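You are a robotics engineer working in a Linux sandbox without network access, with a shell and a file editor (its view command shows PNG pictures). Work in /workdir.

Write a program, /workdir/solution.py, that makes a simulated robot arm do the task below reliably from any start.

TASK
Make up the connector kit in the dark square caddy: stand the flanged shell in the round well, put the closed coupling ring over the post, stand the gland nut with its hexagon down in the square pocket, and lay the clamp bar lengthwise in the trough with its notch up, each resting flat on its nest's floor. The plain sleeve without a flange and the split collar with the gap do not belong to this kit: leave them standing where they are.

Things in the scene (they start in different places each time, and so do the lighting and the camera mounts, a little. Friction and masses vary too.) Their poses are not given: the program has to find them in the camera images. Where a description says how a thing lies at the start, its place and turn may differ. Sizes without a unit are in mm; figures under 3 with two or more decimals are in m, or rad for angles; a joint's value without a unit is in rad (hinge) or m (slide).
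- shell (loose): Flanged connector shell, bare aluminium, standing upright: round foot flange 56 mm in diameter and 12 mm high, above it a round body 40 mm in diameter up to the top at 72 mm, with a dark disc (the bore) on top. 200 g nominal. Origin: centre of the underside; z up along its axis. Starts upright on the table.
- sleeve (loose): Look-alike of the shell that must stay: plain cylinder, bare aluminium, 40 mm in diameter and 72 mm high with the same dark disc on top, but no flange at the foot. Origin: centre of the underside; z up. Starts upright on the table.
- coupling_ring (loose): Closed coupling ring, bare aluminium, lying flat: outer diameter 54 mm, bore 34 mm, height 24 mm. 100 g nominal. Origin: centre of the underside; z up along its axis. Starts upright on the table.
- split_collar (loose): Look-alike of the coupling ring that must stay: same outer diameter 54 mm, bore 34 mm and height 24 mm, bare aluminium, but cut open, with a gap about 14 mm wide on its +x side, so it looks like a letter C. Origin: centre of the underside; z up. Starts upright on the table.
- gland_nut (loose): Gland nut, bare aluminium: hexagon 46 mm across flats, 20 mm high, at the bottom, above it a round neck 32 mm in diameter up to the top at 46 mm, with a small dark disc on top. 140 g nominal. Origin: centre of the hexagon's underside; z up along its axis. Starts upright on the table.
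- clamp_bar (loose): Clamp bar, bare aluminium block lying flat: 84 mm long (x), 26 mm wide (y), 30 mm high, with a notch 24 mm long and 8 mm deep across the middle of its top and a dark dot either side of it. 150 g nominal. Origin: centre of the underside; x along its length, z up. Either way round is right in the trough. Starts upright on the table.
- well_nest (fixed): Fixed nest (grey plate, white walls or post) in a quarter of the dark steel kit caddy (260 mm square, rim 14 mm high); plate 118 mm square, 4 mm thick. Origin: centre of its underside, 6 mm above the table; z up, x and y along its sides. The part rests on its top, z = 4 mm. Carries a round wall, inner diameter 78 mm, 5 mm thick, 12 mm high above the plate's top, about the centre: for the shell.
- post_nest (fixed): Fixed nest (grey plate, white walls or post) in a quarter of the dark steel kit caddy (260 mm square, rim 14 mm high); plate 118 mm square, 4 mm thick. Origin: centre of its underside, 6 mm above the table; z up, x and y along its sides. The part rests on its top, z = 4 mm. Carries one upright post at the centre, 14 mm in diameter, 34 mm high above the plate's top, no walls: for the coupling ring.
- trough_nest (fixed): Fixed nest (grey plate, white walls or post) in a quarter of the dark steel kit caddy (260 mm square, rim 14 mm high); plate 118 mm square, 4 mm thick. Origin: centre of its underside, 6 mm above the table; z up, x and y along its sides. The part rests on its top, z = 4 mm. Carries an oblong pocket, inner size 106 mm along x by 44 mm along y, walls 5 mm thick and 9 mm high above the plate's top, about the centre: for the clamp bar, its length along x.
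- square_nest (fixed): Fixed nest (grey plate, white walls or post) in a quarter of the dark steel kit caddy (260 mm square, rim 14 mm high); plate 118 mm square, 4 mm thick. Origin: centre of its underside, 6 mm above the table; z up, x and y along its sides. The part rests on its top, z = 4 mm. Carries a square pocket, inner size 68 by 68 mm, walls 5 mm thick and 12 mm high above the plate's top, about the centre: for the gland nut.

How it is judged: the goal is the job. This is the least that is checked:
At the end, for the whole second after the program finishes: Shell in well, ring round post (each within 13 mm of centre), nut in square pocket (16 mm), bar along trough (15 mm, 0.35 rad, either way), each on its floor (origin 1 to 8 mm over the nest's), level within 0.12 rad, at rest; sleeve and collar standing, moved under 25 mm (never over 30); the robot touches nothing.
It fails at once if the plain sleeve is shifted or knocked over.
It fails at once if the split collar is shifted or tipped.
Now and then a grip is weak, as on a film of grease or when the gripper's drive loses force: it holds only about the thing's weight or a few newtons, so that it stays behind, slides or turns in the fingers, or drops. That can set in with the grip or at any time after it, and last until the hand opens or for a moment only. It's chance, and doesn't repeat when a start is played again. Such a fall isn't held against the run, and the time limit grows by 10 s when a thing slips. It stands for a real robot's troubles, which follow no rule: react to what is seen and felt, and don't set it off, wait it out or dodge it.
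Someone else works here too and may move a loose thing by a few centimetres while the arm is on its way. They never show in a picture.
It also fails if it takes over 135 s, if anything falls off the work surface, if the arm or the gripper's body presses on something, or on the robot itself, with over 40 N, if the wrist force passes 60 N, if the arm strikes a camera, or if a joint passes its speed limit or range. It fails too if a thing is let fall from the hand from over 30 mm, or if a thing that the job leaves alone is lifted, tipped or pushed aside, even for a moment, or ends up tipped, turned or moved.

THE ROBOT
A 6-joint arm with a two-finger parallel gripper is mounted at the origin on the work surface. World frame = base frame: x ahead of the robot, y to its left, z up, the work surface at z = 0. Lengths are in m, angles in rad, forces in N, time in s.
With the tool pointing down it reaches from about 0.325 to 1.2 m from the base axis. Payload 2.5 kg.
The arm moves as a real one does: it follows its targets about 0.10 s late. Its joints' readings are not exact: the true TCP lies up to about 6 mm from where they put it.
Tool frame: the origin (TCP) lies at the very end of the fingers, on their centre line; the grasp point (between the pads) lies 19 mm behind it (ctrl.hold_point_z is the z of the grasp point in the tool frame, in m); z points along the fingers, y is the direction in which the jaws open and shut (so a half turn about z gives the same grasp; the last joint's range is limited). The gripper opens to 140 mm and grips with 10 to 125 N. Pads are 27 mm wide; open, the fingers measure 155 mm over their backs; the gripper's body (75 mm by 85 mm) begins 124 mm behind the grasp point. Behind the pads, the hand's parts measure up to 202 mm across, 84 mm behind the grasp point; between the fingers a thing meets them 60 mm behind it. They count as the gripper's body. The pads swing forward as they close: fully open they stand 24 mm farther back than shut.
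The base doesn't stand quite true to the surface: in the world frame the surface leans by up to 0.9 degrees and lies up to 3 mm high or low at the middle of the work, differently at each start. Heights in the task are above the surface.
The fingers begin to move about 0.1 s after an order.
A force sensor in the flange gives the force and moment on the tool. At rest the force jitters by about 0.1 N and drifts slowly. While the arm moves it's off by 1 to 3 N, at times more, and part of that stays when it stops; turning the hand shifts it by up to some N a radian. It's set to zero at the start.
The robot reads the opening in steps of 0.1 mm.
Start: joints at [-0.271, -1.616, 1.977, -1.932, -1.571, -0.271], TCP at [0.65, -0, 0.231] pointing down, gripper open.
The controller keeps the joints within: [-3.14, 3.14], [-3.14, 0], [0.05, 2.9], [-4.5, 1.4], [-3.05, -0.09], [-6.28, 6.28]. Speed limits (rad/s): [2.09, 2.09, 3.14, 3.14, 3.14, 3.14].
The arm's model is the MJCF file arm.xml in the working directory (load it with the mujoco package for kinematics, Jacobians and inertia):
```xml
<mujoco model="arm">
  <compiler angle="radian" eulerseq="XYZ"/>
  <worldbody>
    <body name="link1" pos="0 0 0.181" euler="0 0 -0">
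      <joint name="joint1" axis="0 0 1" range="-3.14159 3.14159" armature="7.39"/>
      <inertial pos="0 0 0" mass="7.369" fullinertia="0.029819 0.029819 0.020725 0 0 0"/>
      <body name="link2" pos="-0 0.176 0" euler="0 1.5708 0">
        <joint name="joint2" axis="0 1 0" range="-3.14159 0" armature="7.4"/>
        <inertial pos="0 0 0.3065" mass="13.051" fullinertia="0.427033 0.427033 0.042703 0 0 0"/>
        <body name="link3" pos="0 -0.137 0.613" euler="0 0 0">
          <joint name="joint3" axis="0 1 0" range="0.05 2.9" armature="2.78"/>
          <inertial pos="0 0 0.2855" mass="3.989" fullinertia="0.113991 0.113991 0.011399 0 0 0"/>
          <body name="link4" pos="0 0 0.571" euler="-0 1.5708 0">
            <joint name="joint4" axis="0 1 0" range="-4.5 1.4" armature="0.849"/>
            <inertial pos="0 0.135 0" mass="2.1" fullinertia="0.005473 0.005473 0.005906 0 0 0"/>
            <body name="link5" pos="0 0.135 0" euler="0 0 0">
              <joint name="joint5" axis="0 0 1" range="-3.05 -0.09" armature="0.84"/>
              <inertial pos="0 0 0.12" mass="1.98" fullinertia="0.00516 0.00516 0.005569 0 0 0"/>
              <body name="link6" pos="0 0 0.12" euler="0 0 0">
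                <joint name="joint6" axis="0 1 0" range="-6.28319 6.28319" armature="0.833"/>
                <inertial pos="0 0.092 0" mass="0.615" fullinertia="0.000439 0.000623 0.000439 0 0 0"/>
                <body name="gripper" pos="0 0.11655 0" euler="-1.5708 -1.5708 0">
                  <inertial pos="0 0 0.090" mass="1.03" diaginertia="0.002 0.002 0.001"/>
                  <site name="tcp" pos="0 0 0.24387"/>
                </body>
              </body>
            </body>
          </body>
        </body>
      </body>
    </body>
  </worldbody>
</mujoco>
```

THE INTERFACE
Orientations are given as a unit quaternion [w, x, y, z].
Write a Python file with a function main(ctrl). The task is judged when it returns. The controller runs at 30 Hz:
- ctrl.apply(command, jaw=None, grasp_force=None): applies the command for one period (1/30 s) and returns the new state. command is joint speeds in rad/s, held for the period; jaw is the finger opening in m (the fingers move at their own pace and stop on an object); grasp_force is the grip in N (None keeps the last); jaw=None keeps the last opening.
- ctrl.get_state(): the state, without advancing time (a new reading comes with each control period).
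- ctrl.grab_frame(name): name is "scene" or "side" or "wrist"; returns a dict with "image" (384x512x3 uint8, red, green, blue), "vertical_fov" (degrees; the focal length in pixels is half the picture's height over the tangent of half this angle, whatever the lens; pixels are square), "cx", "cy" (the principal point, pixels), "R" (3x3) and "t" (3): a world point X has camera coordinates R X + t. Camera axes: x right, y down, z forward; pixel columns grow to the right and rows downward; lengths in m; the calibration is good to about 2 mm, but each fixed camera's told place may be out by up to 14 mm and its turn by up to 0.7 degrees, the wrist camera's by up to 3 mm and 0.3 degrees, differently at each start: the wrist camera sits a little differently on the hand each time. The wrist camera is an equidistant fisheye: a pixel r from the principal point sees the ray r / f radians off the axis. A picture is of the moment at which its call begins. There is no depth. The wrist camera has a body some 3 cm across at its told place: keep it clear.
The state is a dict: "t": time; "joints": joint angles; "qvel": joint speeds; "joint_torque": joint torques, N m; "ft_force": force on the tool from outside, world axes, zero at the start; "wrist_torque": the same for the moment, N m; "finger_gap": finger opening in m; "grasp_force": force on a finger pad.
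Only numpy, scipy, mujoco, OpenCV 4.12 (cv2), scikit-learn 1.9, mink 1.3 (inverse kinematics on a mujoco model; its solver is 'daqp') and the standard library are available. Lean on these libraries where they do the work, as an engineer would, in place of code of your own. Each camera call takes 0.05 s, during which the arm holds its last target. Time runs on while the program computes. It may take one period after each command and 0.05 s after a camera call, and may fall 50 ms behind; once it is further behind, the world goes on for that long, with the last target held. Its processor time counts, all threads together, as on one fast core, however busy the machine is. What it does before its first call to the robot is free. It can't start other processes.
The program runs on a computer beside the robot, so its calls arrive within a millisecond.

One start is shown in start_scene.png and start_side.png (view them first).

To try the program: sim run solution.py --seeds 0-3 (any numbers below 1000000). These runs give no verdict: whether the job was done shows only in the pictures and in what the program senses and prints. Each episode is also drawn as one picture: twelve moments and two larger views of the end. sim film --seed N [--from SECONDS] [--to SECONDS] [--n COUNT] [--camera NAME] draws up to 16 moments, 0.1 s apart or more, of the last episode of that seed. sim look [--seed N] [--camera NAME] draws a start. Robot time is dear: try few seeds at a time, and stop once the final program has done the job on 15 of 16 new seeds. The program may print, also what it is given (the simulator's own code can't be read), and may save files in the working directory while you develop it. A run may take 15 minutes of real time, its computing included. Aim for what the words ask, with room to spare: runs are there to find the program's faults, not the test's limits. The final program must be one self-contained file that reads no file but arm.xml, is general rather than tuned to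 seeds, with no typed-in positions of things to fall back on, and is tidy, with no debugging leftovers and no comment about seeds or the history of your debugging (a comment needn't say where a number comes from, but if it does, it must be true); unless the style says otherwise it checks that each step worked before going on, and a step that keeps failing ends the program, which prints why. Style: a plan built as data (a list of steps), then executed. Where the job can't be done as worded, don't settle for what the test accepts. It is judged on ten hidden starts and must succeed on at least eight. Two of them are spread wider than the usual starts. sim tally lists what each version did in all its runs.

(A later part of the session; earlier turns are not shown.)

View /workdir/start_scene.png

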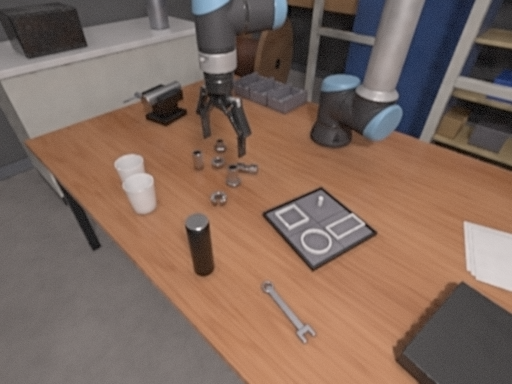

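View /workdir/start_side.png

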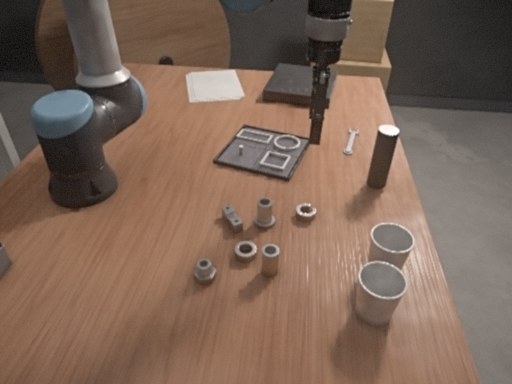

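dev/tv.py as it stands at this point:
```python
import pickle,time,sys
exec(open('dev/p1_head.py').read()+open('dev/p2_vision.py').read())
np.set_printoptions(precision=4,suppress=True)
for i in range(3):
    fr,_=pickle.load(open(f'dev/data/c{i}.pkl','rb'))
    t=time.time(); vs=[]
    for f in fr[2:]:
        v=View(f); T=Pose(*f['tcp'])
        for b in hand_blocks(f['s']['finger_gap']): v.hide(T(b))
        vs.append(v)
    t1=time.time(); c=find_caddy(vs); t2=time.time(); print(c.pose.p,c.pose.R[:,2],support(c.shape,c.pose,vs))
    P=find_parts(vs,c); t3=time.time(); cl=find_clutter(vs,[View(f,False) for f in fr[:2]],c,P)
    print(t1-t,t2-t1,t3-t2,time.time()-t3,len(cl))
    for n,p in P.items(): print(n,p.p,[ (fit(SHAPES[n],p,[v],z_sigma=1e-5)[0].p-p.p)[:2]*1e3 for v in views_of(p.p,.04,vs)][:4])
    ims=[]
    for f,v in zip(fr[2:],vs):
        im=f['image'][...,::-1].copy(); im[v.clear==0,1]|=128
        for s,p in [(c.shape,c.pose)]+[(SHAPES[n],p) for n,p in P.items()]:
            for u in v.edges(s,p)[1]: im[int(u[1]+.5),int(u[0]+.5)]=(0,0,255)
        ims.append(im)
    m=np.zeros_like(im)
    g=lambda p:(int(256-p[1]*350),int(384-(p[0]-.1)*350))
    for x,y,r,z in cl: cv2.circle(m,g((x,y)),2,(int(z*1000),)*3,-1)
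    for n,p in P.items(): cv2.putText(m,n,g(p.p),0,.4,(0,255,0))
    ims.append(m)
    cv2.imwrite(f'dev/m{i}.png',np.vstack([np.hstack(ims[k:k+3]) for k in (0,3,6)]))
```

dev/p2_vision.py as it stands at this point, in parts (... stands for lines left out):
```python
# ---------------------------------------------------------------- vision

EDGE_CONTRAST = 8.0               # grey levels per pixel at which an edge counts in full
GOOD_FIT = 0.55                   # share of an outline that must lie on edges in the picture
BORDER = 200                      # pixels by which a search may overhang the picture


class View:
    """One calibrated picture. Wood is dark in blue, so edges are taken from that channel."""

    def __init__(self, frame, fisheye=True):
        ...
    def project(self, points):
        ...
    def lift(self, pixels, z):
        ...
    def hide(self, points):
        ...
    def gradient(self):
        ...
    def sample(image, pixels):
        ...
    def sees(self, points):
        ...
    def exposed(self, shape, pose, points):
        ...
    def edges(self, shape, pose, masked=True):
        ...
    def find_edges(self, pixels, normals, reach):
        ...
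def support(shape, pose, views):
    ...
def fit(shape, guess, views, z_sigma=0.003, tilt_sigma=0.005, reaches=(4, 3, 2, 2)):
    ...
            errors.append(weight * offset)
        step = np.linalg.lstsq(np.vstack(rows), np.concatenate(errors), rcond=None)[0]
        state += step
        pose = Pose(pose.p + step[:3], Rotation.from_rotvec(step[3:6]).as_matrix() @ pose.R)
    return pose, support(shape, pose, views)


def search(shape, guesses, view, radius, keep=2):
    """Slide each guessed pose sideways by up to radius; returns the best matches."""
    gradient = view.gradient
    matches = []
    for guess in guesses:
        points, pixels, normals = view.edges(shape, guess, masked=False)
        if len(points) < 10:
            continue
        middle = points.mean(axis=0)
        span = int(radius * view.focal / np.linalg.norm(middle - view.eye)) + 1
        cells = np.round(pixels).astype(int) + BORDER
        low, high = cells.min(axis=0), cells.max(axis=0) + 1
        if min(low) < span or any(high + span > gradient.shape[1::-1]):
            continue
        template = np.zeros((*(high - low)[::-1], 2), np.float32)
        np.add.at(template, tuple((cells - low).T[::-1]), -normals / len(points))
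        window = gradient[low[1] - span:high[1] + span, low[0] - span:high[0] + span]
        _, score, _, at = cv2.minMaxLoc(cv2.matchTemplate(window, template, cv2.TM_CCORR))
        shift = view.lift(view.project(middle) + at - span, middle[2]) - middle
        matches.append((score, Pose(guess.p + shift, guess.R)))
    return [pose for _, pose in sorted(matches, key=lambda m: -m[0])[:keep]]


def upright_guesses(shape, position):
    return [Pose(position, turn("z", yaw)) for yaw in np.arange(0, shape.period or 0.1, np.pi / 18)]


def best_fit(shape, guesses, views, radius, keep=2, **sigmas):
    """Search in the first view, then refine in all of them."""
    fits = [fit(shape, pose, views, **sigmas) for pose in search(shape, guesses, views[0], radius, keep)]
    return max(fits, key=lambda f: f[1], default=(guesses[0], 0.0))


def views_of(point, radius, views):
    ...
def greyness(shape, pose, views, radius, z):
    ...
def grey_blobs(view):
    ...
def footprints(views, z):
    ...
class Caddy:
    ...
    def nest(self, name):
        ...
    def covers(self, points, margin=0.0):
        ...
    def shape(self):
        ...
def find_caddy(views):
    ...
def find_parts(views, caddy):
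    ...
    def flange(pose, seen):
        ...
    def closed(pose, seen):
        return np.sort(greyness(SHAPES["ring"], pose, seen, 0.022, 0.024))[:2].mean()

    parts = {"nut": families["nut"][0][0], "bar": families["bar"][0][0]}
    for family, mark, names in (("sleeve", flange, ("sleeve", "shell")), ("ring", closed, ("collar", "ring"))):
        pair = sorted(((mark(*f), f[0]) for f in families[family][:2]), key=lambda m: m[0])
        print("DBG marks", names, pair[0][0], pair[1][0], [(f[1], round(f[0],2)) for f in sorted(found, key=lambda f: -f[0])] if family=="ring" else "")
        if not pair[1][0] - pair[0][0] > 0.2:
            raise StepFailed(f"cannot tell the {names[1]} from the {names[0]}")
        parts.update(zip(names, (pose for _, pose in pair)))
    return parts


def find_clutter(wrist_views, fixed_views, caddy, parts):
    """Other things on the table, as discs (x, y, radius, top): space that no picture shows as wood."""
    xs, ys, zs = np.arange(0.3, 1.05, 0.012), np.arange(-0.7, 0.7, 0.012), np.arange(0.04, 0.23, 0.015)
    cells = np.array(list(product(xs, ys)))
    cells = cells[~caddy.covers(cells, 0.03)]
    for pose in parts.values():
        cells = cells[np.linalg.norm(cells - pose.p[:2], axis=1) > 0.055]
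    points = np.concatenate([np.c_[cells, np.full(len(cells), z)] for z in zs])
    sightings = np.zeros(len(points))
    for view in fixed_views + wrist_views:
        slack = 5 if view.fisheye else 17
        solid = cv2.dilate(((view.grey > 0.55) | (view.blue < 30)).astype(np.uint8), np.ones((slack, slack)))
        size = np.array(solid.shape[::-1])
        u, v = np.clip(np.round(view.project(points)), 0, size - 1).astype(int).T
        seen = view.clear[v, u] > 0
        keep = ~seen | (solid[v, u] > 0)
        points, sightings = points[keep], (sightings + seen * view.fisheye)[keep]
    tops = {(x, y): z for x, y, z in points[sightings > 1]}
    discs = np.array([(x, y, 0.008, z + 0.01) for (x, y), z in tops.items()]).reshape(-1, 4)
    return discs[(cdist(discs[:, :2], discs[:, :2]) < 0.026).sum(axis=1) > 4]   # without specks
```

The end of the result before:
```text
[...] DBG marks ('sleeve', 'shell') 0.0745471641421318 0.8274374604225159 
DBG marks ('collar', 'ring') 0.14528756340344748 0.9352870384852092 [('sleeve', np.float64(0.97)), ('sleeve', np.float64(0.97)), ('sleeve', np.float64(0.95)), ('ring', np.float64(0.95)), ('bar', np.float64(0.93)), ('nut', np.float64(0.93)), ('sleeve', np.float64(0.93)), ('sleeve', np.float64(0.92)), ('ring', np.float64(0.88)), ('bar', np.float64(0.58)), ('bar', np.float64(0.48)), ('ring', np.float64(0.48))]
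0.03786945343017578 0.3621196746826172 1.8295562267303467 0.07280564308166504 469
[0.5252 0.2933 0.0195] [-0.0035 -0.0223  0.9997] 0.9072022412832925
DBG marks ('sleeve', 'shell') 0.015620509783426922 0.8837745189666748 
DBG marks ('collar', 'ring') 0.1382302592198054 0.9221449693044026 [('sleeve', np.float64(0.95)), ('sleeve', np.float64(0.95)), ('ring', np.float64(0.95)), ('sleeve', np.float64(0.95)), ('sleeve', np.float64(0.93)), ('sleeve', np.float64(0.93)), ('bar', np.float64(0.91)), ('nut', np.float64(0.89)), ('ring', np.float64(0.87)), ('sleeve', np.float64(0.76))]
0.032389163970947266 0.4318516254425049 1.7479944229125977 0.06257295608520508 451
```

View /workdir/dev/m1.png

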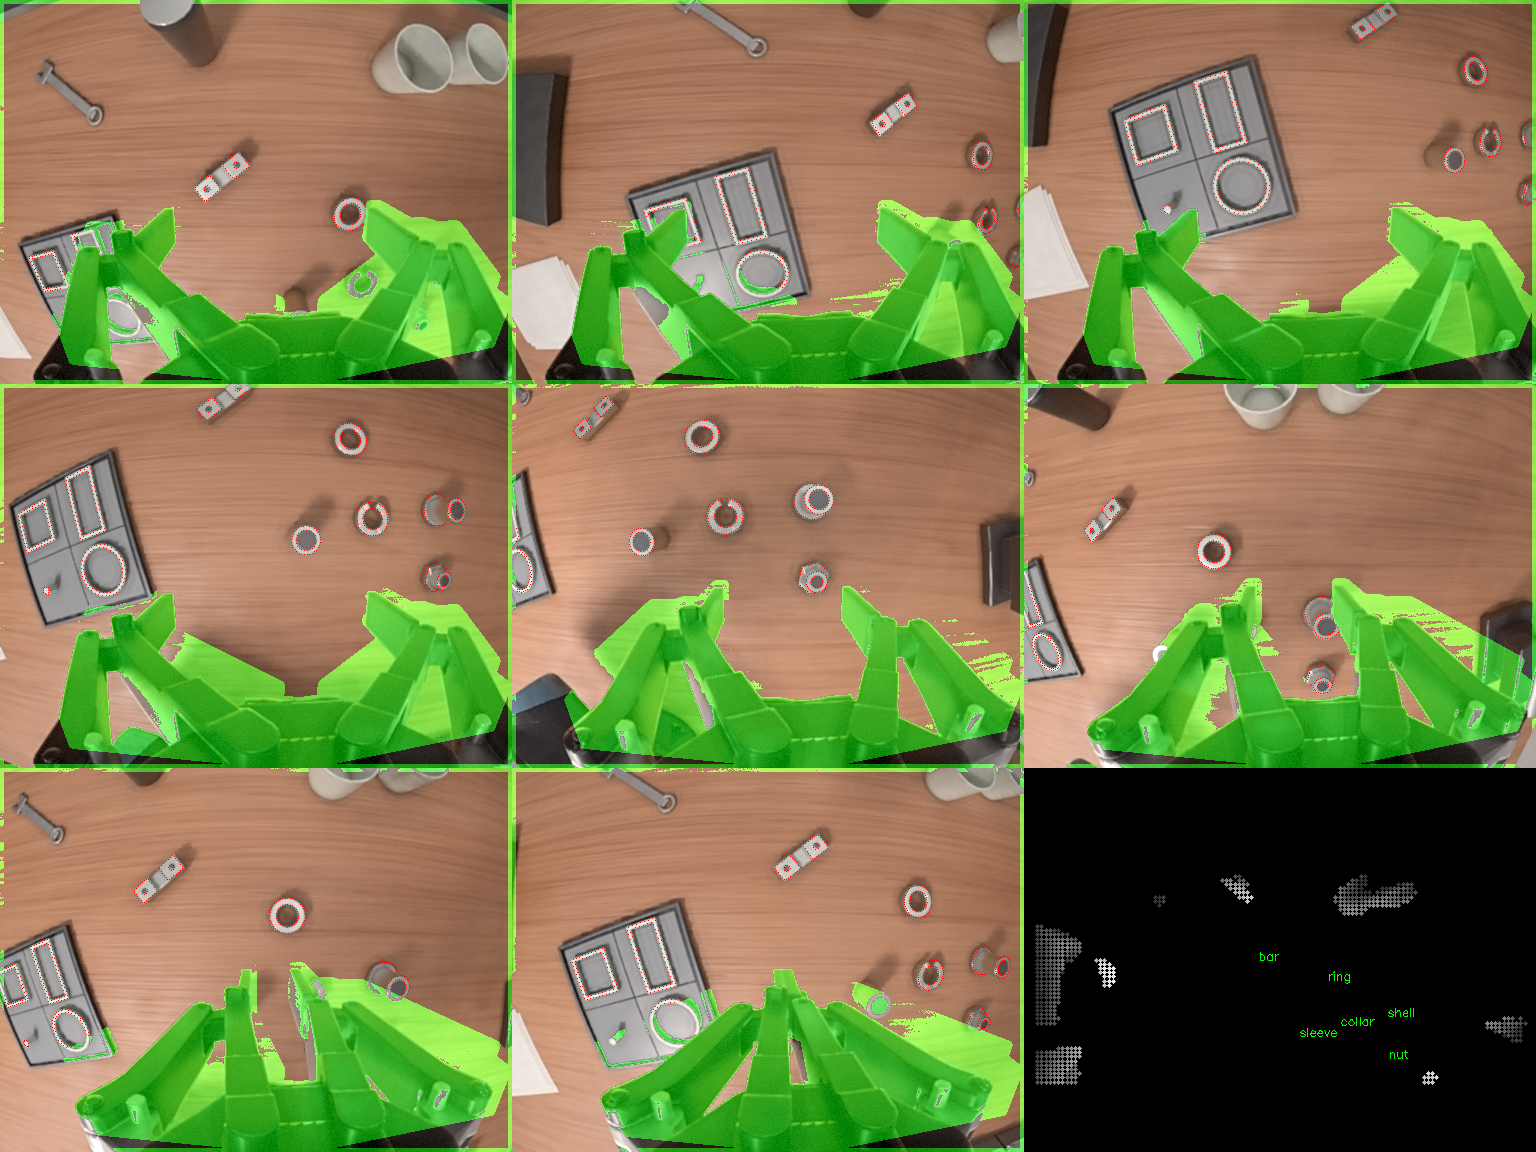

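```bash
cd /workdir; cat > dev/p3_arm.py <<'EOF'
# ---------------------------------------------------------------- arm
# A stance is x, y, z of the TCP, the hand's yaw, and its pitch about the jaws' axis.

JOINT_SPEED = 0.7 * np.array([2.09, 2.09, 3.14, 3.14, 3.14, 3.14])
GRIP_FORCE = 25.0
BUMP_FORCE = 12.0
TOUCH_FORCE = 4.0
MIN_REACH = 0.30


class Contact(StepFailed):
    """The wrist felt more force than the move allows."""


def tool_rotation(yaw, pitch):
    angles = np.stack(np.broadcast_arrays(yaw, pitch, np.pi), axis=-1)
    return Rotation.from_euler("ZYX", angles.reshape(-1, 3)).as_matrix().reshape(*angles.shape, 3)


def tool_pose(stance):
    return Pose(np.array(stance[:3]), tool_rotation(stance[3], stance[4]))


class Arm:
    def __init__(self, ctrl):
        self.ctrl = ctrl
        model = mujoco.MjModel.from_xml_path("arm.xml")
        self.target, self.measured = mink.Configuration(model), mink.Configuration(model)
        self.task = mink.FrameTask("tcp", "site", position_cost=1.0, orientation_cost=1.0)
        self.limits = [mink.ConfigurationLimit(model)]
        self.state = ctrl.get_state()
        self.target.update(np.array(self.state["joints"]))
        self.stance = self.measured_stance(0.0)
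        self.held_width = None

    @property
    def gap(self):
        return self.state["finger_gap"]

    @property
    def tool(self):
        self.measured.update(np.array(self.state["joints"]))
        frame = self.measured.get_transform_frame_to_world("tcp", "site")
        return Pose(frame.translation(), frame.rotation().as_matrix())

    @property
    def gripping(self):
        return self.held_width is not None and abs(self.gap - self.held_width) < 0.005

    def measured_stance(self, near_yaw):
        tool = self.tool
        return np.r_[tool.p, near_yaw + wrap(tool.yaw - near_yaw), -np.arcsin(tool.R[2, 0])]

    def step_to(self, stance):
        """Command a stance for one control period, or for more if a joint would be too fast."""
        pose, before = tool_pose(stance), self.target.q
        self.task.set_target(mink.SE3.from_rotation_and_translation(mink.SO3.from_matrix(pose.R), pose.p))
        for _ in range(2):
            velocity = mink.solve_ik(self.target, [self.task], DT, "daqp", 1e-8, limits=self.limits)
            self.target.integrate_inplace(velocity, DT)
        speeds = (self.target.q - before) / DT
        periods = max(1, int(np.ceil(np.max(np.abs(speeds) / JOINT_SPEED))))
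        for _ in range(periods):
            self.state = self.ctrl.apply(speeds / periods)
        self.stance = np.array(stance)

    def wait(self, seconds, **jaws):
        for _ in range(round(seconds / DT)):
            self.state = self.ctrl.apply(np.zeros(6), **jaws)

    def follow(self, path, speed, ramp=0.35, force=BUMP_FORCE, settle=0.17):
        """Run smoothly along a list of stances; stop at once on contact or if the grip is lost."""
        path = np.vstack([self.stance, path])
        legs = np.diff(path, axis=0)
        times = np.r_[0, np.cumsum(np.maximum(np.linalg.norm(legs[:, :3], axis=1) / speed,
                                              np.abs(legs[:, 3:]).max(axis=1) / 1.5) + 1e-6)]
        pace = np.convolve(np.ones(int(times[-1] / DT) + 1), np.hanning(int(ramp / DT) + 3)[1:-1])
        clock = np.r_[np.cumsum(pace) / pace.sum(), np.ones(round(settle / DT))] * times[-1]
        at_rest = self.state["ft_force"].copy()
        for stance in np.transpose([np.interp(clock, times, column) for column in path.T]):
            self.step_to(stance)
            if np.linalg.norm(self.state["ft_force"] - at_rest) > force:
                self.halt()
                raise Contact("the hand met something")
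            if self.held_width is not None and not self.gripping:
                self.wait(0.2)
                raise StepFailed("the part slipped out of the fingers")

    def halt(self):
        """Take back the lead that the target has on the arm."""
        self.step_to(self.measured_stance(self.stance[3]))
        self.wait(0.15)

    def at_height(self, z):
        return np.r_[self.stance[:2], z, self.stance[3:]]

    def rise(self, z, speed=0.2, **options):
        if z > self.stance[2] + 0.001:
            self.follow([self.at_height(z)], speed, **options)

    def touch_down(self, z):
        """Lower the hand until it feels contact, which is expected with the TCP at height z."""
        try:
            if self.stance[2] > z + 0.009:
                self.follow([self.at_height(z + 0.008)], 0.05, ramp=0.2, force=1.5 * TOUCH_FORCE, settle=0.1)
            self.follow([self.at_height(z - 0.008)], 0.015, ramp=0.1, force=TOUCH_FORCE)
        except Contact:
            pass

    def set_jaws(self, gap, wait=True):
        """Move the fingers until they get there or stop on something."""
        self.held_width = None
        self.wait(DT, jaw=gap, grasp_force=GRIP_FORCE)
        gaps = []
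        while wait and len(gaps) < 60 and (len(gaps) < 8 or np.ptp(gaps[-4:]) > 0.0004):
            self.wait(DT)
            gaps.append(self.gap)

    def look(self):
        view = View(self.ctrl.grab_frame("wrist"))
        self.state = self.ctrl.get_state()
        tool = self.tool
        for block in hand_blocks(self.gap):
            view.hide(tool(block))
        return view


# ---------------------------------------------------------------- keeping clear

def hand_points(gap):
    """Points all through the hand and its camera, in the tool frame."""
    corners = np.array(list(product((-1, 1), repeat=3)))
    body = corners * [0.0375, 0.045, 0.03] - [0, 0, 0.173]
    camera = corners * 0.02 + [0.064, -0.014, -0.225]
    grid = np.array(list(product(np.linspace(-1, 1, 3), repeat=3)))
    blend = np.prod(1 + grid[:, None] * corners, axis=2) / 8
    return np.vstack([blend @ block for block in hand_blocks(gap) + [body, camera]])


def part_points(name):
    """Points round a part's underside and top, in its own frame."""
    shape = SHAPES[name]
    if name == "bar":
        rim = rectangle(0.042, 0.013, 0, spacing=0.012)[:, :3]
    else:
        rim = circle(shape.radius, 0)[::3, :3]
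    top = rim * (shape.column[0] / shape.radius if shape.column else 1) + shape.height * UP
    return np.vstack([rim, top])


class Terrain:
    """A height map of the table and what stands on it, each thing grown by a margin."""
    CELL = 0.002
    CORNER = np.array([-0.1, -0.9])

    def __init__(self, discs, table):
        self.discs, self.table, self.maps = discs[np.argsort(discs[:, 3])], table, {}

    def heights(self, margin):
        if margin not in self.maps:
            grid = np.full((700, 900), -1, np.float32)
            for x, y, radius, top in self.discs:
                row, column = np.round(([x, y] - self.CORNER) / self.CELL).astype(int).tolist()
                cv2.circle(grid, (column, row), round((radius + margin) / self.CELL), top, -1)
            self.maps[margin] = grid
        return self.maps[margin]

    def shortfall(self, stances, points, margin):
        """How far each stance must rise for these tool points to clear everything."""
        rotations = tool_rotation(stances[..., 3], stances[..., 4])
        world = points @ np.swapaxes(rotations, -1, -2) + stances[..., None, :3]
        grid = self.heights(margin)
        cells = np.clip(((world[..., :2] - self.CORNER) / self.CELL + 0.5).astype(int),
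                        0, np.array(grid.shape) - 1)
        ground = np.maximum(grid[cells[..., 0], cells[..., 1]], self.table(world))
        return (ground - world[..., 2]).max(axis=-1)

    def crowding(self, stances, points):
        """A cost that grows as things come nearer; infinite where the hand does not fit."""
        costs = {0.002: np.inf, 0.005: 12, 0.008: 5, 0.012: 2, 0.018: 1, 0.03: 0.3}
        return sum(np.where(self.shortfall(stances, points, margin) > -0.002, cost, 0)
                   for margin, cost in costs.items())

    def route(self, start, goal, points, clearance, detours=(0.0,)):
        """The best of a family of curves from start to goal, raised only as far as it must be."""
        span = goal - start
        side = np.r_[unit(np.array([-span[1], span[0]])), 0, 0, 0]
        bends = [(a * span + b * side) for a in (1 / 3, 0) for b in detours if a or b]
        handles = np.array([(start, start + a, goal - span / 3 + b, goal) for a in bends
                            for b in np.outer(detours, side)])

        def trace(handles, count):
            u = np.linspace(0, 1, count)[:, None]
            weights = np.hstack([(1 - u) ** 3, 3 * u * (1 - u) ** 2, 3 * u ** 2 * (1 - u), u ** 3])
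            curves = weights @ handles
            curves[..., 2:] = start[2:] + u * span[2:]
            return curves

        curves = trace(handles, 28)
        lengths = np.linalg.norm(np.gradient(curves[..., :2], axis=1), axis=2)
        tight, loose = (np.maximum(self.shortfall(curves, points[::2], m) + clearance, 0) for m in (0.014, 0.04))
        inside = np.maximum(MIN_REACH + 0.05 - np.linalg.norm(curves[..., :2], axis=2), 0)
        best = np.argmin(np.sum(lengths * (1 + 100 * tight + 30 * loose + 300 * inside), axis=1))
        path = trace(handles[best], int(lengths[best].sum() / 0.004) + 12)
        lift = np.maximum(self.shortfall(path, points, 0.012) + clearance, 0)
        path[:, 2] += gaussian_filter1d(maximum_filter1d(lift, 13), 3, truncate=2)
        return path


EOF
cat > dev/p4_job.py <<'EOF'
# ---------------------------------------------------------------- the job

SURVEY = [(0.66, 0.26), (0.41, 0.26), (0.41, 0.0), (0.41, -0.26), (0.66, -0.26)]   # covers the reach
SURVEY_HEIGHT = 0.27
LOOK_HEIGHT = 0.115
LOOK_GAP = 0.10
CARRY_CLEARANCE = 0.015
MAX_TRIES = 5


class Job:
    def __init__(self, ctrl):
        self.arm = Arm(ctrl)
        self.caddy = self.clutter = self.plane = None
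        self.parts = {}           # name -> last known pose
        self.held = None          # pose of the gripped part in the tool frame

    # ----- what is known about the table

    def table(self, points):
        return points[..., :2] @ self.plane[:2] + self.plane[2]

    def terrain(self, without=None):
        discs = [self.clutter]

        def add(points, radius, top):
            discs.append(np.c_[points[:, :2], np.broadcast_to(np.c_[radius, top], (len(points), 2))])

        at = self.caddy.pose
        plates = at(np.array(list(product(*[np.linspace(-0.11, 0.11, 9)] * 2, [0]))))
        rim = at(rectangle(CADDY_HALF - 0.004, CADDY_HALF - 0.004, 0.004, spacing=0.008)[:, :3])
        walls = at(self.caddy.shape.outline[:, :3])
        for points, radius in ((plates, 0.02), (rim, 0.005), (walls, 0.002)):
            add(points, np.full(len(points), radius), points[:, 2])
        for name, pose in self.parts.items():
            if name != without:
                points = pose(part_points(name))
                points = np.vstack([points, (points + points.mean(axis=0)) / 2])
                add(points, 0.002, points[:, 2].max())
        return Terrain(np.vstack(discs), self.table)

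    def seated(self, name):
        """Whether the part was last seen flat on its nest's floor, well inside the tolerances."""
        local = self.caddy.nest(KIT[name]).inverse() @ self.parts[name]
        return (np.linalg.norm(local.p[:2]) < 0.011 and abs(local.p[2]) < 0.006 and local.tilt < 0.1
                and (name != "bar" or abs(wrap(local.yaw, np.pi)) < 0.25))

    def track(self, view, skip=None):
        """Keep up with the loose parts in a picture, in case someone has moved one."""
        for name, pose in self.parts.items():
            shape = SHAPES[name]
            if (name == skip or self.caddy.covers(pose.p) or not views_of(pose(shape.height * UP), 0.04, [view])
                    or fit(shape, pose, [view], z_sigma=0.001, reaches=(4, 2))[1] > GOOD_FIT):
                continue
            pose, score = self.find_upright(name, view, 0.06)
            if score > SURE_FIT:
                self.parts[name] = pose

    def find_upright(self, name, view, radius):
        shape, near = SHAPES[name], self.parts[name].p
        guesses = upright_guesses(shape, np.r_[near[:2], self.table(near)])
        return best_fit(shape, guesses, [view], radius, avoid=self.others(name), z_sigma=0.0003)

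    def others(self, name):
        return [pose.p for other, pose in self.parts.items() if other != name]

    # ----- moving about

    def travel(self, goal):
        """Move the empty hand to a stance, over whatever is in the way."""
        arm = self.arm
        goal = np.array(goal, float)
        goal[:2] *= max(1, MIN_REACH / np.linalg.norm(goal[:2]))
        arm.rise(min(goal[2], LOOK_HEIGHT), settle=0)
        path = self.terrain().route(arm.stance, goal, hand_points(LOOK_GAP), 0.02)
        arm.rise(path[0, 2], settle=0)
        arm.set_jaws(LOOK_GAP, wait=False)
        arm.follow(path, 0.45, ramp=0.5)

    def look_at(self, point, yaw, offset=(-0.025, 0.0)):
        self.travel([*(point + turn("z", yaw) @ [*offset, 0])[:2], self.table(point) + LOOK_HEIGHT, yaw, 0])
        return self.arm.look()

    def choose_grip(self, name):
        """The stance and opening that grip the part with most room to spare."""
        shape, pose = SHAPES[name], self.parts[name]
        axis = pose.R[:, 2]
        if name == "bar":
            yaws = wrap(pose.yaw + np.array([0, np.pi]))
        else:
            yaws = np.radians(np.arange(-180, 180, 7.5))
        forward = np.c_[np.cos(yaws), np.sin(yaws), 0 * yaws]
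        pitches = np.arctan2(forward @ axis, axis[2])
        askew = np.abs(np.cross(UP, forward) @ axis)
        terrain, options = self.terrain(without=name), []
        slides = (0, -0.012, 0.012, -0.022, 0.022) if name == "bar" else (0,)
        for spare, higher, slide in product((0.024, 0.014), (0, 0.005, 0.010), slides):
            tip = shape.tip + higher - finger_setback(shape.width)
            stances = np.c_[np.tile(pose([slide, 0, tip]), (len(yaws), 1)), yaws, pitches]
            cost = (terrain.crowding(stances, hand_points(shape.width + spare)) + 20 * askew
                    + 0.3 * np.abs(yaws - self.arm.stance[3]) + 0.3 * np.abs(yaws)
                    + 4 * (spare < 0.02) + 500 * higher + 150 * abs(slide))
            options.append((cost.min(), stances[cost.argmin()], shape.width + spare))
            if options[0][0] < 2.5:
                break
        cost, stance, opening = min(options, key=lambda o: o[0])
        print("DBG grip", name, round(cost, 2), stance, opening)
        if not np.isfinite(cost):
            raise StepFailed(f"there is no room for the fingers round the {name}")
        return stance, opening

    def stance_for(self, position, yaw):
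        """The stance that holds the gripped part upright with its origin at this position."""
        axis = self.held.R[:, 2]
        pitch = -np.arctan2(axis[0], -axis[2])
        return np.r_[position - tool_rotation(yaw, pitch) @ self.held.p, yaw, pitch]

    def load_points(self, name):
        return np.vstack([hand_points(self.arm.gap), self.held(part_points(name))])

    def see_in_hand(self, name, view):
        """Measure again how the part sits in the fingers; returns how far it slid and turned."""
        tool, before = self.arm.tool, self.held
        now = tool @ before
        pose, score = fit(SHAPES[name], now, [view], z_sigma=0.01, tilt_sigma=0.05)
        if score < SURE_FIT:
            guesses = [tool @ Pose(drop * UP, turn("y", swing)) @ before
                       for drop in (0, 0.007, 0.014, 0.021, 0.03) for swing in (-0.4, -0.2, 0, 0.2, 0.4)]
            pose, score = max((pose, score), best_fit(SHAPES[name], guesses, [view], 0.012, keep=4,
                              z_sigma=0.01, tilt_sigma=0.05), key=lambda f: f[1])
        if score < GOOD_FIT:
            raise StepFailed(f"the {name} is not to be seen in the hand")
        self.held, self.parts[name] = tool.inverse() @ pose, pose
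        print("DBG held", name, round(self.arm.state["t"], 1), self.held.p * 1e3, self.held.R[:, 2], round(score, 2), self.arm.gap)
        return self.held.p[2] - before.p[2], np.linalg.norm(self.held.R[:, 2] - before.R[:, 2])

    def let_go(self):
        arm = self.arm
        arm.set_jaws(arm.gap + 0.018)
        self.held = None
        arm.rise(self.table(arm.stance) + LOOK_HEIGHT, settle=0)

    def recover(self, name):
        """After a failed step: put down what the hand still holds and come clear."""
        arm = self.arm
        if self.held is not None:
            self.parts[name] = arm.tool @ self.held
            if arm.gripping:
                depth = -self.terrain(name).shortfall(arm.stance, self.load_points(name), 0.0)
                arm.held_width = None
                arm.touch_down(arm.stance[2] - max(depth, 0))
                self.let_go()
        self.held = arm.held_width = None
        arm.rise(LOOK_HEIGHT, force=2 * BUMP_FORCE)

    # ----- steps

    def survey(self):
        """Photograph the work area and find the caddy, the parts and anything else in the way."""
        arm = self.arm
        fixed = [View(arm.ctrl.grab_frame(name), fisheye=False) for name in ("scene", "side")]
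        views = [arm.look()]
        arm.rise(SURVEY_HEIGHT - 0.04)
        for x, y in SURVEY:
            arm.follow([[x, y, SURVEY_HEIGHT, 0, 0]], 0.55, ramp=0.5)
            views.append(arm.look())
        self.caddy = find_caddy(views)
        self.parts = find_parts(views, self.caddy)
        self.clutter = find_clutter(views, fixed, self.caddy, self.parts)
        feet = np.array([pose.p for pose in self.parts.values()] + [self.caddy.pose.p - NEST_FLOOR * UP])
        self.plane = np.linalg.lstsq(np.vstack([np.c_[feet[:, :2], np.ones(len(feet))], 0.07 * np.eye(3)[:2]]),
                                     np.r_[feet[:, 2], 0, 0], rcond=None)[0]
        print("DBG", arm.ctrl.get_state()["t"], self.plane, (feet[:, 2] - self.table(feet)) * 1e3, self.caddy.pose.p, {n: p.p[:2] for n, p in self.parts.items()})

    def locate(self, name):
        """Look at the part from close by."""
        shape = SHAPES[name]
        near = self.parts[name].p
        yaw = np.clip(self.arm.stance[3], -1, 1)
        if not self.caddy.covers(near, 0.02) and self.parts[name].tilt < 0.1:
            yaw = self.choose_grip(name)[0][3]
        view = self.look_at(near, yaw)
        self.track(view, skip=name)
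        pose, score = self.find_upright(name, view, 0.07)
        print("DBG locate", name, round(self.arm.state["t"], 1), (pose.p - near) * 1e3, round(score, 2))
        if score < SURE_FIT or self.caddy.covers(pose.p, shape.radius):
            views = [view] + [self.look_at(near, yaw, (-0.04, side)) for side in (-0.06, 0.06)]
            pose = find_fallen(shape, np.r_[near[:2], self.table(near)], views, self.others(name))
        self.parts[name] = pose

    def pick(self, name):
        """Come down round the part, grip it and lift it just clear."""
        arm, shape = self.arm, SHAPES[name]
        stance, opening = self.choose_grip(name)
        pose = self.parts[name]
        arm.set_jaws(opening, wait=False)
        arm.follow([np.r_[stance[:2], arm.stance[2], stance[3:]]], 0.25, settle=0)
        above = max(pose(part_points(name))[:, 2].max() + 0.012, stance[2] + 0.02)
        for z, speed in ((above, 0.2), (stance[2], 0.06)):
            arm.follow([arm.at_height(z)], speed, force=8.0)
            seen, score = fit(shape, pose, [arm.look()], z_sigma=0.0005)
            print("DBG near", (seen.p - pose.p) * 1e3, round(score, 2))
            if score < GOOD_FIT or np.linalg.norm(seen.p - pose.p) > 0.006:
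                raise StepFailed(f"the {name} is no longer where it was")
        arm.set_jaws(0.0)
        self.held = arm.tool.inverse() @ seen
        if abs(arm.gap - shape.width) > 0.004:
            self.let_go()
            raise StepFailed(f"the grip on the {name} is the wrong width")
        arm.held_width = arm.gap
        self.see_in_hand(name, arm.look())
        arm.rise(arm.stance[2] + CARRY_CLEARANCE, speed=0.08)
        slid, turned = self.see_in_hand(name, arm.look())
        if slid > 0.005 or turned > 0.15:
            raise StepFailed(f"the {name} slipped as it was lifted")

    def carry(self, name):
        """Take the part to above its nest, keeping low and going round what stands in the way."""
        arm, nest = self.arm, self.caddy.nest(KIT[name])
        terrain, points = self.terrain(without=name), self.load_points(name)
        if name == "bar":
            turns = wrap(nest.yaw - self.parts[name].yaw + np.array([0, np.pi]))
        else:
            turns = np.radians(np.arange(-90, 91, 15))
        yaws = arm.stance[3] + turns
        goals = np.array([self.stance_for(nest.p + 0.004 * UP, yaw) for yaw in yaws])
        cost = np.minimum(terrain.crowding(goals, hand_points(arm.gap + 0.018)), 50)
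        goal = goals[np.argmin(cost + np.abs(turns) + 0.3 * np.abs(yaws))]
        path = terrain.route(arm.stance, goal, points, CARRY_CLEARANCE, np.linspace(-0.24, 0.24, 9))
        print("DBG route", goal, len(path), (path[::len(path) // 10, 2] - arm.stance[2]) * 1e3)
        arm.rise(path[0, 2], speed=0.1, settle=0)
        arm.follow(path, 0.2, ramp=0.5)

    def seat(self, name):
        """Line the part up with its nest as one picture shows them both, and set it down."""
        arm, view = self.arm, self.arm.look()
        self.see_in_hand(name, view)
        for other, pose in self.parts.items():
            view.hide(pose(part_points(other)))
        seen, score = fit(self.caddy.shape, self.caddy.pose, [view], z_sigma=0.0003, tilt_sigma=0.001,
                          reaches=(6, 4, 3, 2))
        print("DBG caddy", (seen.p - self.caddy.pose.p) * 1e3, round(score, 2))
        if score > GOOD_FIT:
            self.caddy.pose = seen
        nest = self.caddy.nest(KIT[name])
        skew = wrap(nest.yaw - self.parts[name].yaw, np.pi) if name == "bar" else 0
        stance = self.stance_for(nest.p, arm.stance[3] + skew)
        arm.follow([np.r_[stance[:2], arm.stance[2], stance[3:]]], 0.05, ramp=0.15, settle=0.1)
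        arm.touch_down(stance[2])
        print("DBG touch", (arm.stance[2] - stance[2]) * 1e3)
        self.parts[name] = arm.tool @ self.held
        self.let_go()

    def check(self, name):
        """See that the part rests in its nest."""
        nest = self.caddy.nest(KIT[name])
        view = self.look_at(nest.p, self.arm.stance[3])
        guesses = upright_guesses(SHAPES[name], nest.p)
        pose, score = best_fit(SHAPES[name], guesses, [view], 0.015, z_sigma=0.004, tilt_sigma=0.05)
        local = nest.inverse() @ pose
        print("DBG check", name, round(self.arm.state["t"], 1), local.p * 1e3, round(local.tilt, 3), round(score, 2))
        if score > GOOD_FIT:
            self.parts[name] = pose
        if score < GOOD_FIT or not self.seated(name):
            raise StepFailed(f"the {name} does not rest in its nest")

    def withdraw(self):
        self.arm.rise(SURVEY_HEIGHT - 0.07)


@dataclass(frozen=True)
class Step:
    action: str
    part: str = None


def build_plan(job):
    """Fill the farthest nest first, so that no part is carried past one already placed."""
    start = np.mean([job.parts[name].p for name in KIT], axis=0)
    order = sorted(KIT, key=lambda name: -np.linalg.norm(job.caddy.nest(KIT[name]).p - start))
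    actions = ("locate", "pick", "carry", "seat", "check")
    return [Step(action, name) for name in order for action in actions] + [Step("withdraw")]


def execute(job, plan):
    """Run the steps in turn. A failure starts that part's steps again; False if it keeps failing."""
    failures, index = Counter(), 0
    while index < len(plan):
        step = plan[index]
        try:
            getattr(job, step.action)(*filter(None, [step.part]))
            index += 1
        except StepFailed as reason:
            print(f"{step.action} failed at {job.arm.state['t']:.1f} s: {reason}")
            failures[step.part] += 1
            job.recover(step.part)
            if failures[step.part] >= MAX_TRIES:
                print(f"Giving up after {MAX_TRIES} tries: {reason}")
                return False
            index = next(i for i, other in enumerate(plan) if other.part == step.part)
    return True


def main(ctrl):
    job = Job(ctrl)
    if execute(job, [Step("survey")]) and execute(job, build_plan(job)):
        print("The kit is made up.")
EOF
python - <<'EOF'
s=open('dev/p2_vision.py').read()
s=s.replace("BORDER = 200","SURE_FIT = 0.75\nBORDER = 200")
s=s.replace("def search(shape, guesses, view, radius, keep=2):","def search(shape, guesses, view, radius, keep=2, avoid=()):")
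s=s.replace('by up to radius; returns','by up to radius, but not onto the points to avoid; returns')
s=s.replace('''        _, score, _, at = cv2.minMaxLoc(cv2.matchTemplate(window, template, cv2.TM_CCORR))
''','''        response = cv2.matchTemplate(window, template, cv2.TM_CCORR)
        for point in avoid:
            spot = view.project(middle + (point - guess.p) * [1, 1, 0]) - view.project(middle) + span
            cv2.circle(response, np.round(spot).astype(int).tolist(), int(span * 0.03 / radius), -1, -1)
        _, score, _, at = cv2.minMaxLoc(response)
''')
s=s.replace("radius, keep=2, **sigmas):","radius, keep=2, avoid=(), **options):")
s=s.replace("    fits = [fit(shape, pose, views, **sigmas) for pose in search(shape, guesses, views[0], radius, keep)]","    fits = [fit(shape, pose, views, **options)\n            for pose in search(shape, guesses, views[0], radius, keep, avoid)]")
s=s.replace("def find_clutter",'''def find_fallen(shape, near, views, avoid):
    """The pose of a part that may have landed anyhow near a point of the table."""
    guesses = [Pose(near + z * UP, Rotation.from_rotvec([*lean, 0]).as_matrix() @ pose.R)
               for pose in upright_guesses(shape, near) for z in (0.002, 0.015)
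               for lean in ((0, 0), (0.3, 0), (-0.3, 0), (0, 0.3), (0, -0.3))]
    pose, score = best_fit(shape, guesses, views, 0.07, keep=8, avoid=avoid, z_sigma=0.02, tilt_sigma=0.3,
                           reaches=(6, 5, 4, 3, 2, 2))
    print("DBG fallen", pose.p, pose.R[:, 2], score)
    if score < GOOD_FIT:
        raise StepFailed("the part was not found")
    return pose


def find_clutter''')
s=s.replace(''', [(f[1], round(f[0],2)) for f in sorted(found, key=lambda f: -f[0])] if family=="ring" else "")''',')')
open('dev/p2_vision.py','w').write(s)
EOF
cat > dev/wrap.py <<'EOF'


np.set_printoptions(precision=3, suppress=True, linewidth=170)
class _Log:
    def __init__(s,c): s.c=c; s.states=[]; s.frames=[]; s.hold_point_z=c.hold_point_z
    def apply(s,*a,**k):
        r=s.c.apply(*a,**k); s.states.append(r); return r
    def get_state(s): return s.c.get_state()
    def grab_frame(s,n):
        f=s.c.grab_frame(n); s.frames.append(dict(f,name=n,s=s.c.get_state())); return f
_main=main
def main(ctrl):
    import pickle,hashlib,traceback
    L=_Log(ctrl)
    try: _main(L)
    except Exception: print(traceback.format_exc())
    tag=hashlib.md5(repr(L.frames[0]['t']).encode()).hexdigest()[:5]
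    print('log',tag)
    pickle.dump((L.frames,L.states),open(f'dev/data/{tag}.pkl','wb'))
EOF
cat > dev/build.sh <<'EOF'
cd /workdir
cat dev/p1_head.py dev/p2_vision.py dev/p3_arm.py dev/p4_job.py > dev/core.py
cat dev/core.py dev/wrap.py > dev/trial.py
grep -v 'print("DBG' dev/core.py > solution.py
EOF
sh dev/build.sh; time sim run dev/trial.py --seeds 0-1
```

```text
seed 0: ran (61.49 s, 2.06 s of it while the program computed)
  peaks (forces smoothed over 0.04 s; joint_speed as a share of its limit): {'wrist_N': 12.24, 'joint_speed': 0.62}
  printed:
    DBG marks ('sleeve', 'shell') 0.006413585506379604 0.8720677495002747
    DBG marks ('collar', 'ring') 0.14201216896375018 0.9143269459406536
    DBG 6.8833 [0.004 0.012 0.002] [-2.236  1.943  0.359 -0.564  0.741 -1.115  0.87 ] [0.525 0.294 0.019] {'nut': array([ 0.555, -0.148]), 'bar': array([ 0.516, -0.273]), 'sleeve': array([ 0.663, -0.276]), 'shell': array([ 0.387, -0.286]), 'collar': array([ 0.471, -0.058]), 'ring': array([0.513, 0.018])}
    DBG grip shell 0.01 [ 0.387 -0.286  0.023  0.    -0.   ] 0.064
    DBG locate shell 8.5 [-0.071 -0.56   0.558] 0.92
    DBG grip shell 0.07 [ 0.387 -0.287  0.023  0.    -0.004] 0.064
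    DBG near [-0.052  0.251  0.09 ] 0.83
    DBG near [-0.461 -0.257  0.272] 0.84
    DBG held shell 11.6 [ 0.32   0.888 22.172] [-0.015  0.009 -1.   ] 0.87 0.039169
    DBG held shell 12.4 [ 0.266  0.965 22.18 ] [-0.014  0.009 -1.   ] 0.87 0.039169
    DBG route [0.485 0.369 0.046 0.    0.014] 185 [ 0.     0.771  1.543  2.314  3.085  3.856  4.628 12.77  27.857 29.737 31.371]
    DBG held shell 16.7 [ 0.571  1.55  20.9  ] [-0.012 -0.001 -1.   ] 0.74 0.039169
    DBG caddy [-0.32  -1.206  0.417] 0.91
    DBG touch -1.7122076608598116
    DBG check shell 20.6 [ 1.39   0.821 -2.613] 0.004 0.83
    DBG grip ring 0.32 [ 0.513  0.018  0.007  0.524 -0.001] 0.078
    DBG locate ring 22.2 [ 1.28  -3.294  1.052] 0.93
    DBG grip ring 0.16 [ 0.514  0.015  0.008  0.524 -0.001] 0.078
    DBG near [-0.169 -0.451 -0.29 ] 0.84
    DBG near [-0.185 -0.642 -0.316] 0.8
    DBG held ring 25.2 [-0.613  1.494  5.737] [-0.023 -0.006 -1.   ] 0.79 0.052138000000000004
    DBG held ring 26.0 [-0.191  1.695  5.393] [-0.037 -0.015 -0.999] 0.77 0.052007000000000005
    DBG route [0.599 0.335 0.03  0.524 0.037] 133 [ 2.851  3.15   3.241  3.449  3.761  4.168  4.62   5.447 20.836 40.578 52.468]
    DBG held ring 29.6 [-0.655  1.676  6.52 ] [-0.052 -0.02  -0.998] 0.57 0.052007000000000005
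    DBG caddy [ 0.11  -2.034  0.002] 0.23
    DBG touch -4.47810676051312
    DBG check ring 34.1 [ 2.403 -0.469 -4.299] 0.02 0.93
    DBG grip nut 0.18 [ 0.555 -0.148  0.026  0.524 -0.   ] 0.056
    DBG locate nut 36.1 [ 0.224 -3.026  2.253] 0.85
    DBG grip nut 0.16 [ 0.555 -0.151  0.028  0.524 -0.002] 0.056
    DBG near [-0.461 -0.096  0.079] 0.71
    DBG near [-0.372 -0.53   0.081] 0.74
    DBG held nut 39.0 [-0.147  1.753 24.586] [-0.015 -0.011 -1.   ] 0.77 0.030392000000000002
    DBG held nut 39.7 [-0.615  1.959 26.227] [-0.016 -0.014 -1.   ] 0.74 0.030392000000000002
    DBG route [0.45  0.255 0.048 0.524 0.016] 126 [ 1.491  2.001  2.468  2.911  3.298  3.645  3.984 15.667 25.495 27.566 28.72 ]
    DBG held nut 43.2 [-0.977  0.586 11.958] [ 0.088 -0.005 -0.996] 0.65 0.030392000000000002
    DBG caddy [ 1.241 -1.784  0.421] 0.86
    DBG touch 12.35405465421054
    DBG check nut 46.4 [ 2.203 -0.236  1.169] 0.022 0.82
    DBG grip bar 0.37 [ 0.516 -0.273  0.015  0.872 -0.   ] 0.05
    DBG locate bar 48.5 [ 1.086 -4.361 -1.873] 0.87
    DBG grip bar 0.26 [ 0.517 -0.277  0.013  0.873  0.001] 0.05
    DBG near [-0.046 -0.29   0.318] 0.85
    DBG near [ 0.044 -0.342  0.359] 0.81
    DBG held bar 51.4 [0.538 0.999 7.766] [ 0.01   0.001 -1.   ] 0.9 0.024628000000000004
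    DBG held bar 52.2 [0.419 0.964 7.814] [ 0.013  0.002 -1.   ] 0.89 0.024628000000000004
    DBG route [ 0.566  0.217  0.03  -0.291 -0.013] 145 [ 0.     0.188  0.377  0.565  0.753  0.941  1.13   1.318 15.203 21.378 22.424]
    DBG held bar 55.7 [-0.402  0.693  9.166] [ 0.033  0.007 -0.999] 0.83 0.024628000000000004
    DBG caddy [-0.41   2.138  0.108] 0.49
    DBG touch 1.3037941209781898
    DBG check bar 59.3 [-0.556 -0.457  3.376] 0.023 0.91
    The kit is made up.
    log 49fff
seed 1: ran (64.28 s, 2.92 s of it while the program computed)
  peaks (forces smoothed over 0.04 s; joint_speed as a share of its limit): {'wrist_N': 16.87, 'joint_speed': 0.62}
  printed:
    DBG marks ('sleeve', 'shell') 0.07714982827504475 0.811521977186203
    DBG marks ('collar', 'ring') 0.18818646669387817 0.8418562014897664
    DBG 7.65 [-0.007  0.004  0.005] [ 0.805  1.53   0.097  1.257 -1.618 -2.079  0.008] [0.421 0.346 0.013] {'nut': array([ 0.366, -0.31 ]), 'bar': array([0.648, 0.063]), 'sleeve': array([ 0.43 , -0.056]), 'shell': array([ 0.486, -0.306]), 'collar': array([ 0.462, -0.173]), 'ring': array([ 0.59 , -0.136])}
    DBG grip nut 0.02 [ 0.366 -0.31   0.027  0.    -0.001] 0.056
    DBG locate nut 9.3 [-0.344 -0.783 -0.794] 0.84
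    DBG grip nut 0.03 [ 0.366 -0.311  0.026  0.    -0.   ] 0.056
    DBG near [-0.706  0.257  0.115] 0.73
    DBG near [-0.947  0.062  0.127] 0.79
    DBG held nut 12.2 [ 0.051 -1.751 21.266] [ 0.008  0.002 -1.   ] 0.67 0.030523
    DBG held nut 12.9 [-0.148 -1.712 21.509] [ 0.012  0.002 -1.   ] 0.65 0.030523
    DBG route [ 0.463  0.418  0.039  0.    -0.012] 220 [ 0.    16.578 18.579  5.129 -0.764 -0.954 -1.145  8.823 16.273 20.718]
    DBG held nut 17.9 [-1.746 -0.676 21.935] [ 0.034 -0.015 -0.999] 0.73 0.030523
    DBG caddy [-0.064 -0.938  0.395] 0.9
    DBG touch -0.6723978281679976
    DBG check nut 21.8 [ 2.077  1.707 -0.63 ] 0.016 0.78
    DBG grip ring 0.01 [ 0.59  -0.136  0.002  0.    -0.   ] 0.078
    DBG locate ring 23.9 [-1.425 -0.269  2.043] 0.91
    DBG grip ring 0.0 [ 0.588 -0.136  0.004  0.    -0.   ] 0.078
    DBG near [-0.603 -0.098 -0.11 ] 0.84
    DBG near [-0.743 -0.263 -0.027] 0.78
    DBG held ring 26.8 [-0.163 -1.897  3.396] [-0.009  0.011 -1.   ] 0.8 0.051745000000000006
    DBG held ring 27.6 [ 0.213 -2.034  3.149] [-0.024  0.008 -1.   ] 0.75 0.051745000000000006
    DBG route [0.347 0.385 0.022 0.    0.024] 168 [ 0.479  0.672  0.818  1.022  1.354  1.693  2.031 17.078 24.653 25.809 48.598]
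    DBG held ring 31.5 [ 0.49  -2.208  1.476] [-0.024  0.01  -1.   ] 0.65 0.051745000000000006
    DBG caddy [-0.215  0.473  0.821] 0.89
    DBG touch -0.6963953293796892
    DBG check ring 35.9 [-0.383  0.366 -4.017] 0.021 0.87
    DBG grip bar 0.54 [ 0.648  0.063  0.014 -0.898  0.001] 0.05
    DBG locate bar 37.7 [ 2.04   1.223 -1.477] 0.89
    DBG grip bar 0.27 [ 0.65   0.064  0.012 -0.897  0.001] 0.05
    DBG near [-0.305 -0.267  0.185] 0.86
    DBG near [-0.389 -0.535  0.308] 0.86
    DBG held bar 40.7 [-0.172 -2.021  9.503] [ 0.037  0.011 -0.999] 0.88 0.024628000000000004
    DBG held bar 41.5 [-0.657 -2.447 10.868] [ 0.063  0.023 -0.998] 0.88 0.024628000000000004
    DBG route [ 0.495  0.302  0.028  0.268 -0.063] 88 [ 1.65   1.641  1.488  1.365  1.278  1.221  1.42  11.691 17.004 20.455 20.987]
    DBG held bar 44.2 [-0.241 -2.663 10.868] [ 0.053  0.028 -0.998] 0.86 0.024628000000000004
    DBG caddy [ 0.061 -1.182  0.201] 0.9
    DBG touch 1.786520655306871
    DBG check bar 47.8 [0.204 0.041 3.198] 0.018 0.83
    DBG grip shell 0.08 [ 0.486 -0.306  0.024  0.262 -0.   ] 0.064
    DBG locate shell 50.0 [-1.588 -0.76  -1.261] 0.9
    DBG grip shell 0.09 [ 0.484 -0.307  0.023  0.262 -0.001] 0.064
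    DBG near [-0.442  0.029  0.092] 0.91
    DBG near [-0.766 -0.313  0.411] 0.91
    DBG held shell 53.2 [-0.313 -1.543 21.438] [-0.005  0.003 -1.   ] 0.9 0.039169
    DBG held shell 53.9 [-0.334 -1.448 21.656] [-0.006  0.002 -1.   ] 0.88 0.039169
    DBG route [0.38  0.27  0.04  0.262 0.006] 185 [ 0.     0.176  0.352  0.528  0.704  0.88   1.056  1.232  5.643 24.212 25.31 ]
    DBG held shell 58.2 [-0.422 -0.919 20.707] [ 0.    -0.007 -1.   ] 0.76 0.039169
    DBG caddy [0.308 0.015 0.398] 0.91
    DBG touch -1.4903996489833358
    DBG check shell 62.0 [ 0.647  1.189 -1.477] 0.01 0.86
    The kit is made up.
    log 210d6
seed 0 drawn, picture: /workdir/pics/film_5_0.png
seed 1 drawn, picture: /workdir/pics/film_5_1.png
2 run

real	1m58.361s
user	0m0.039s
sys	0m0.004s
```

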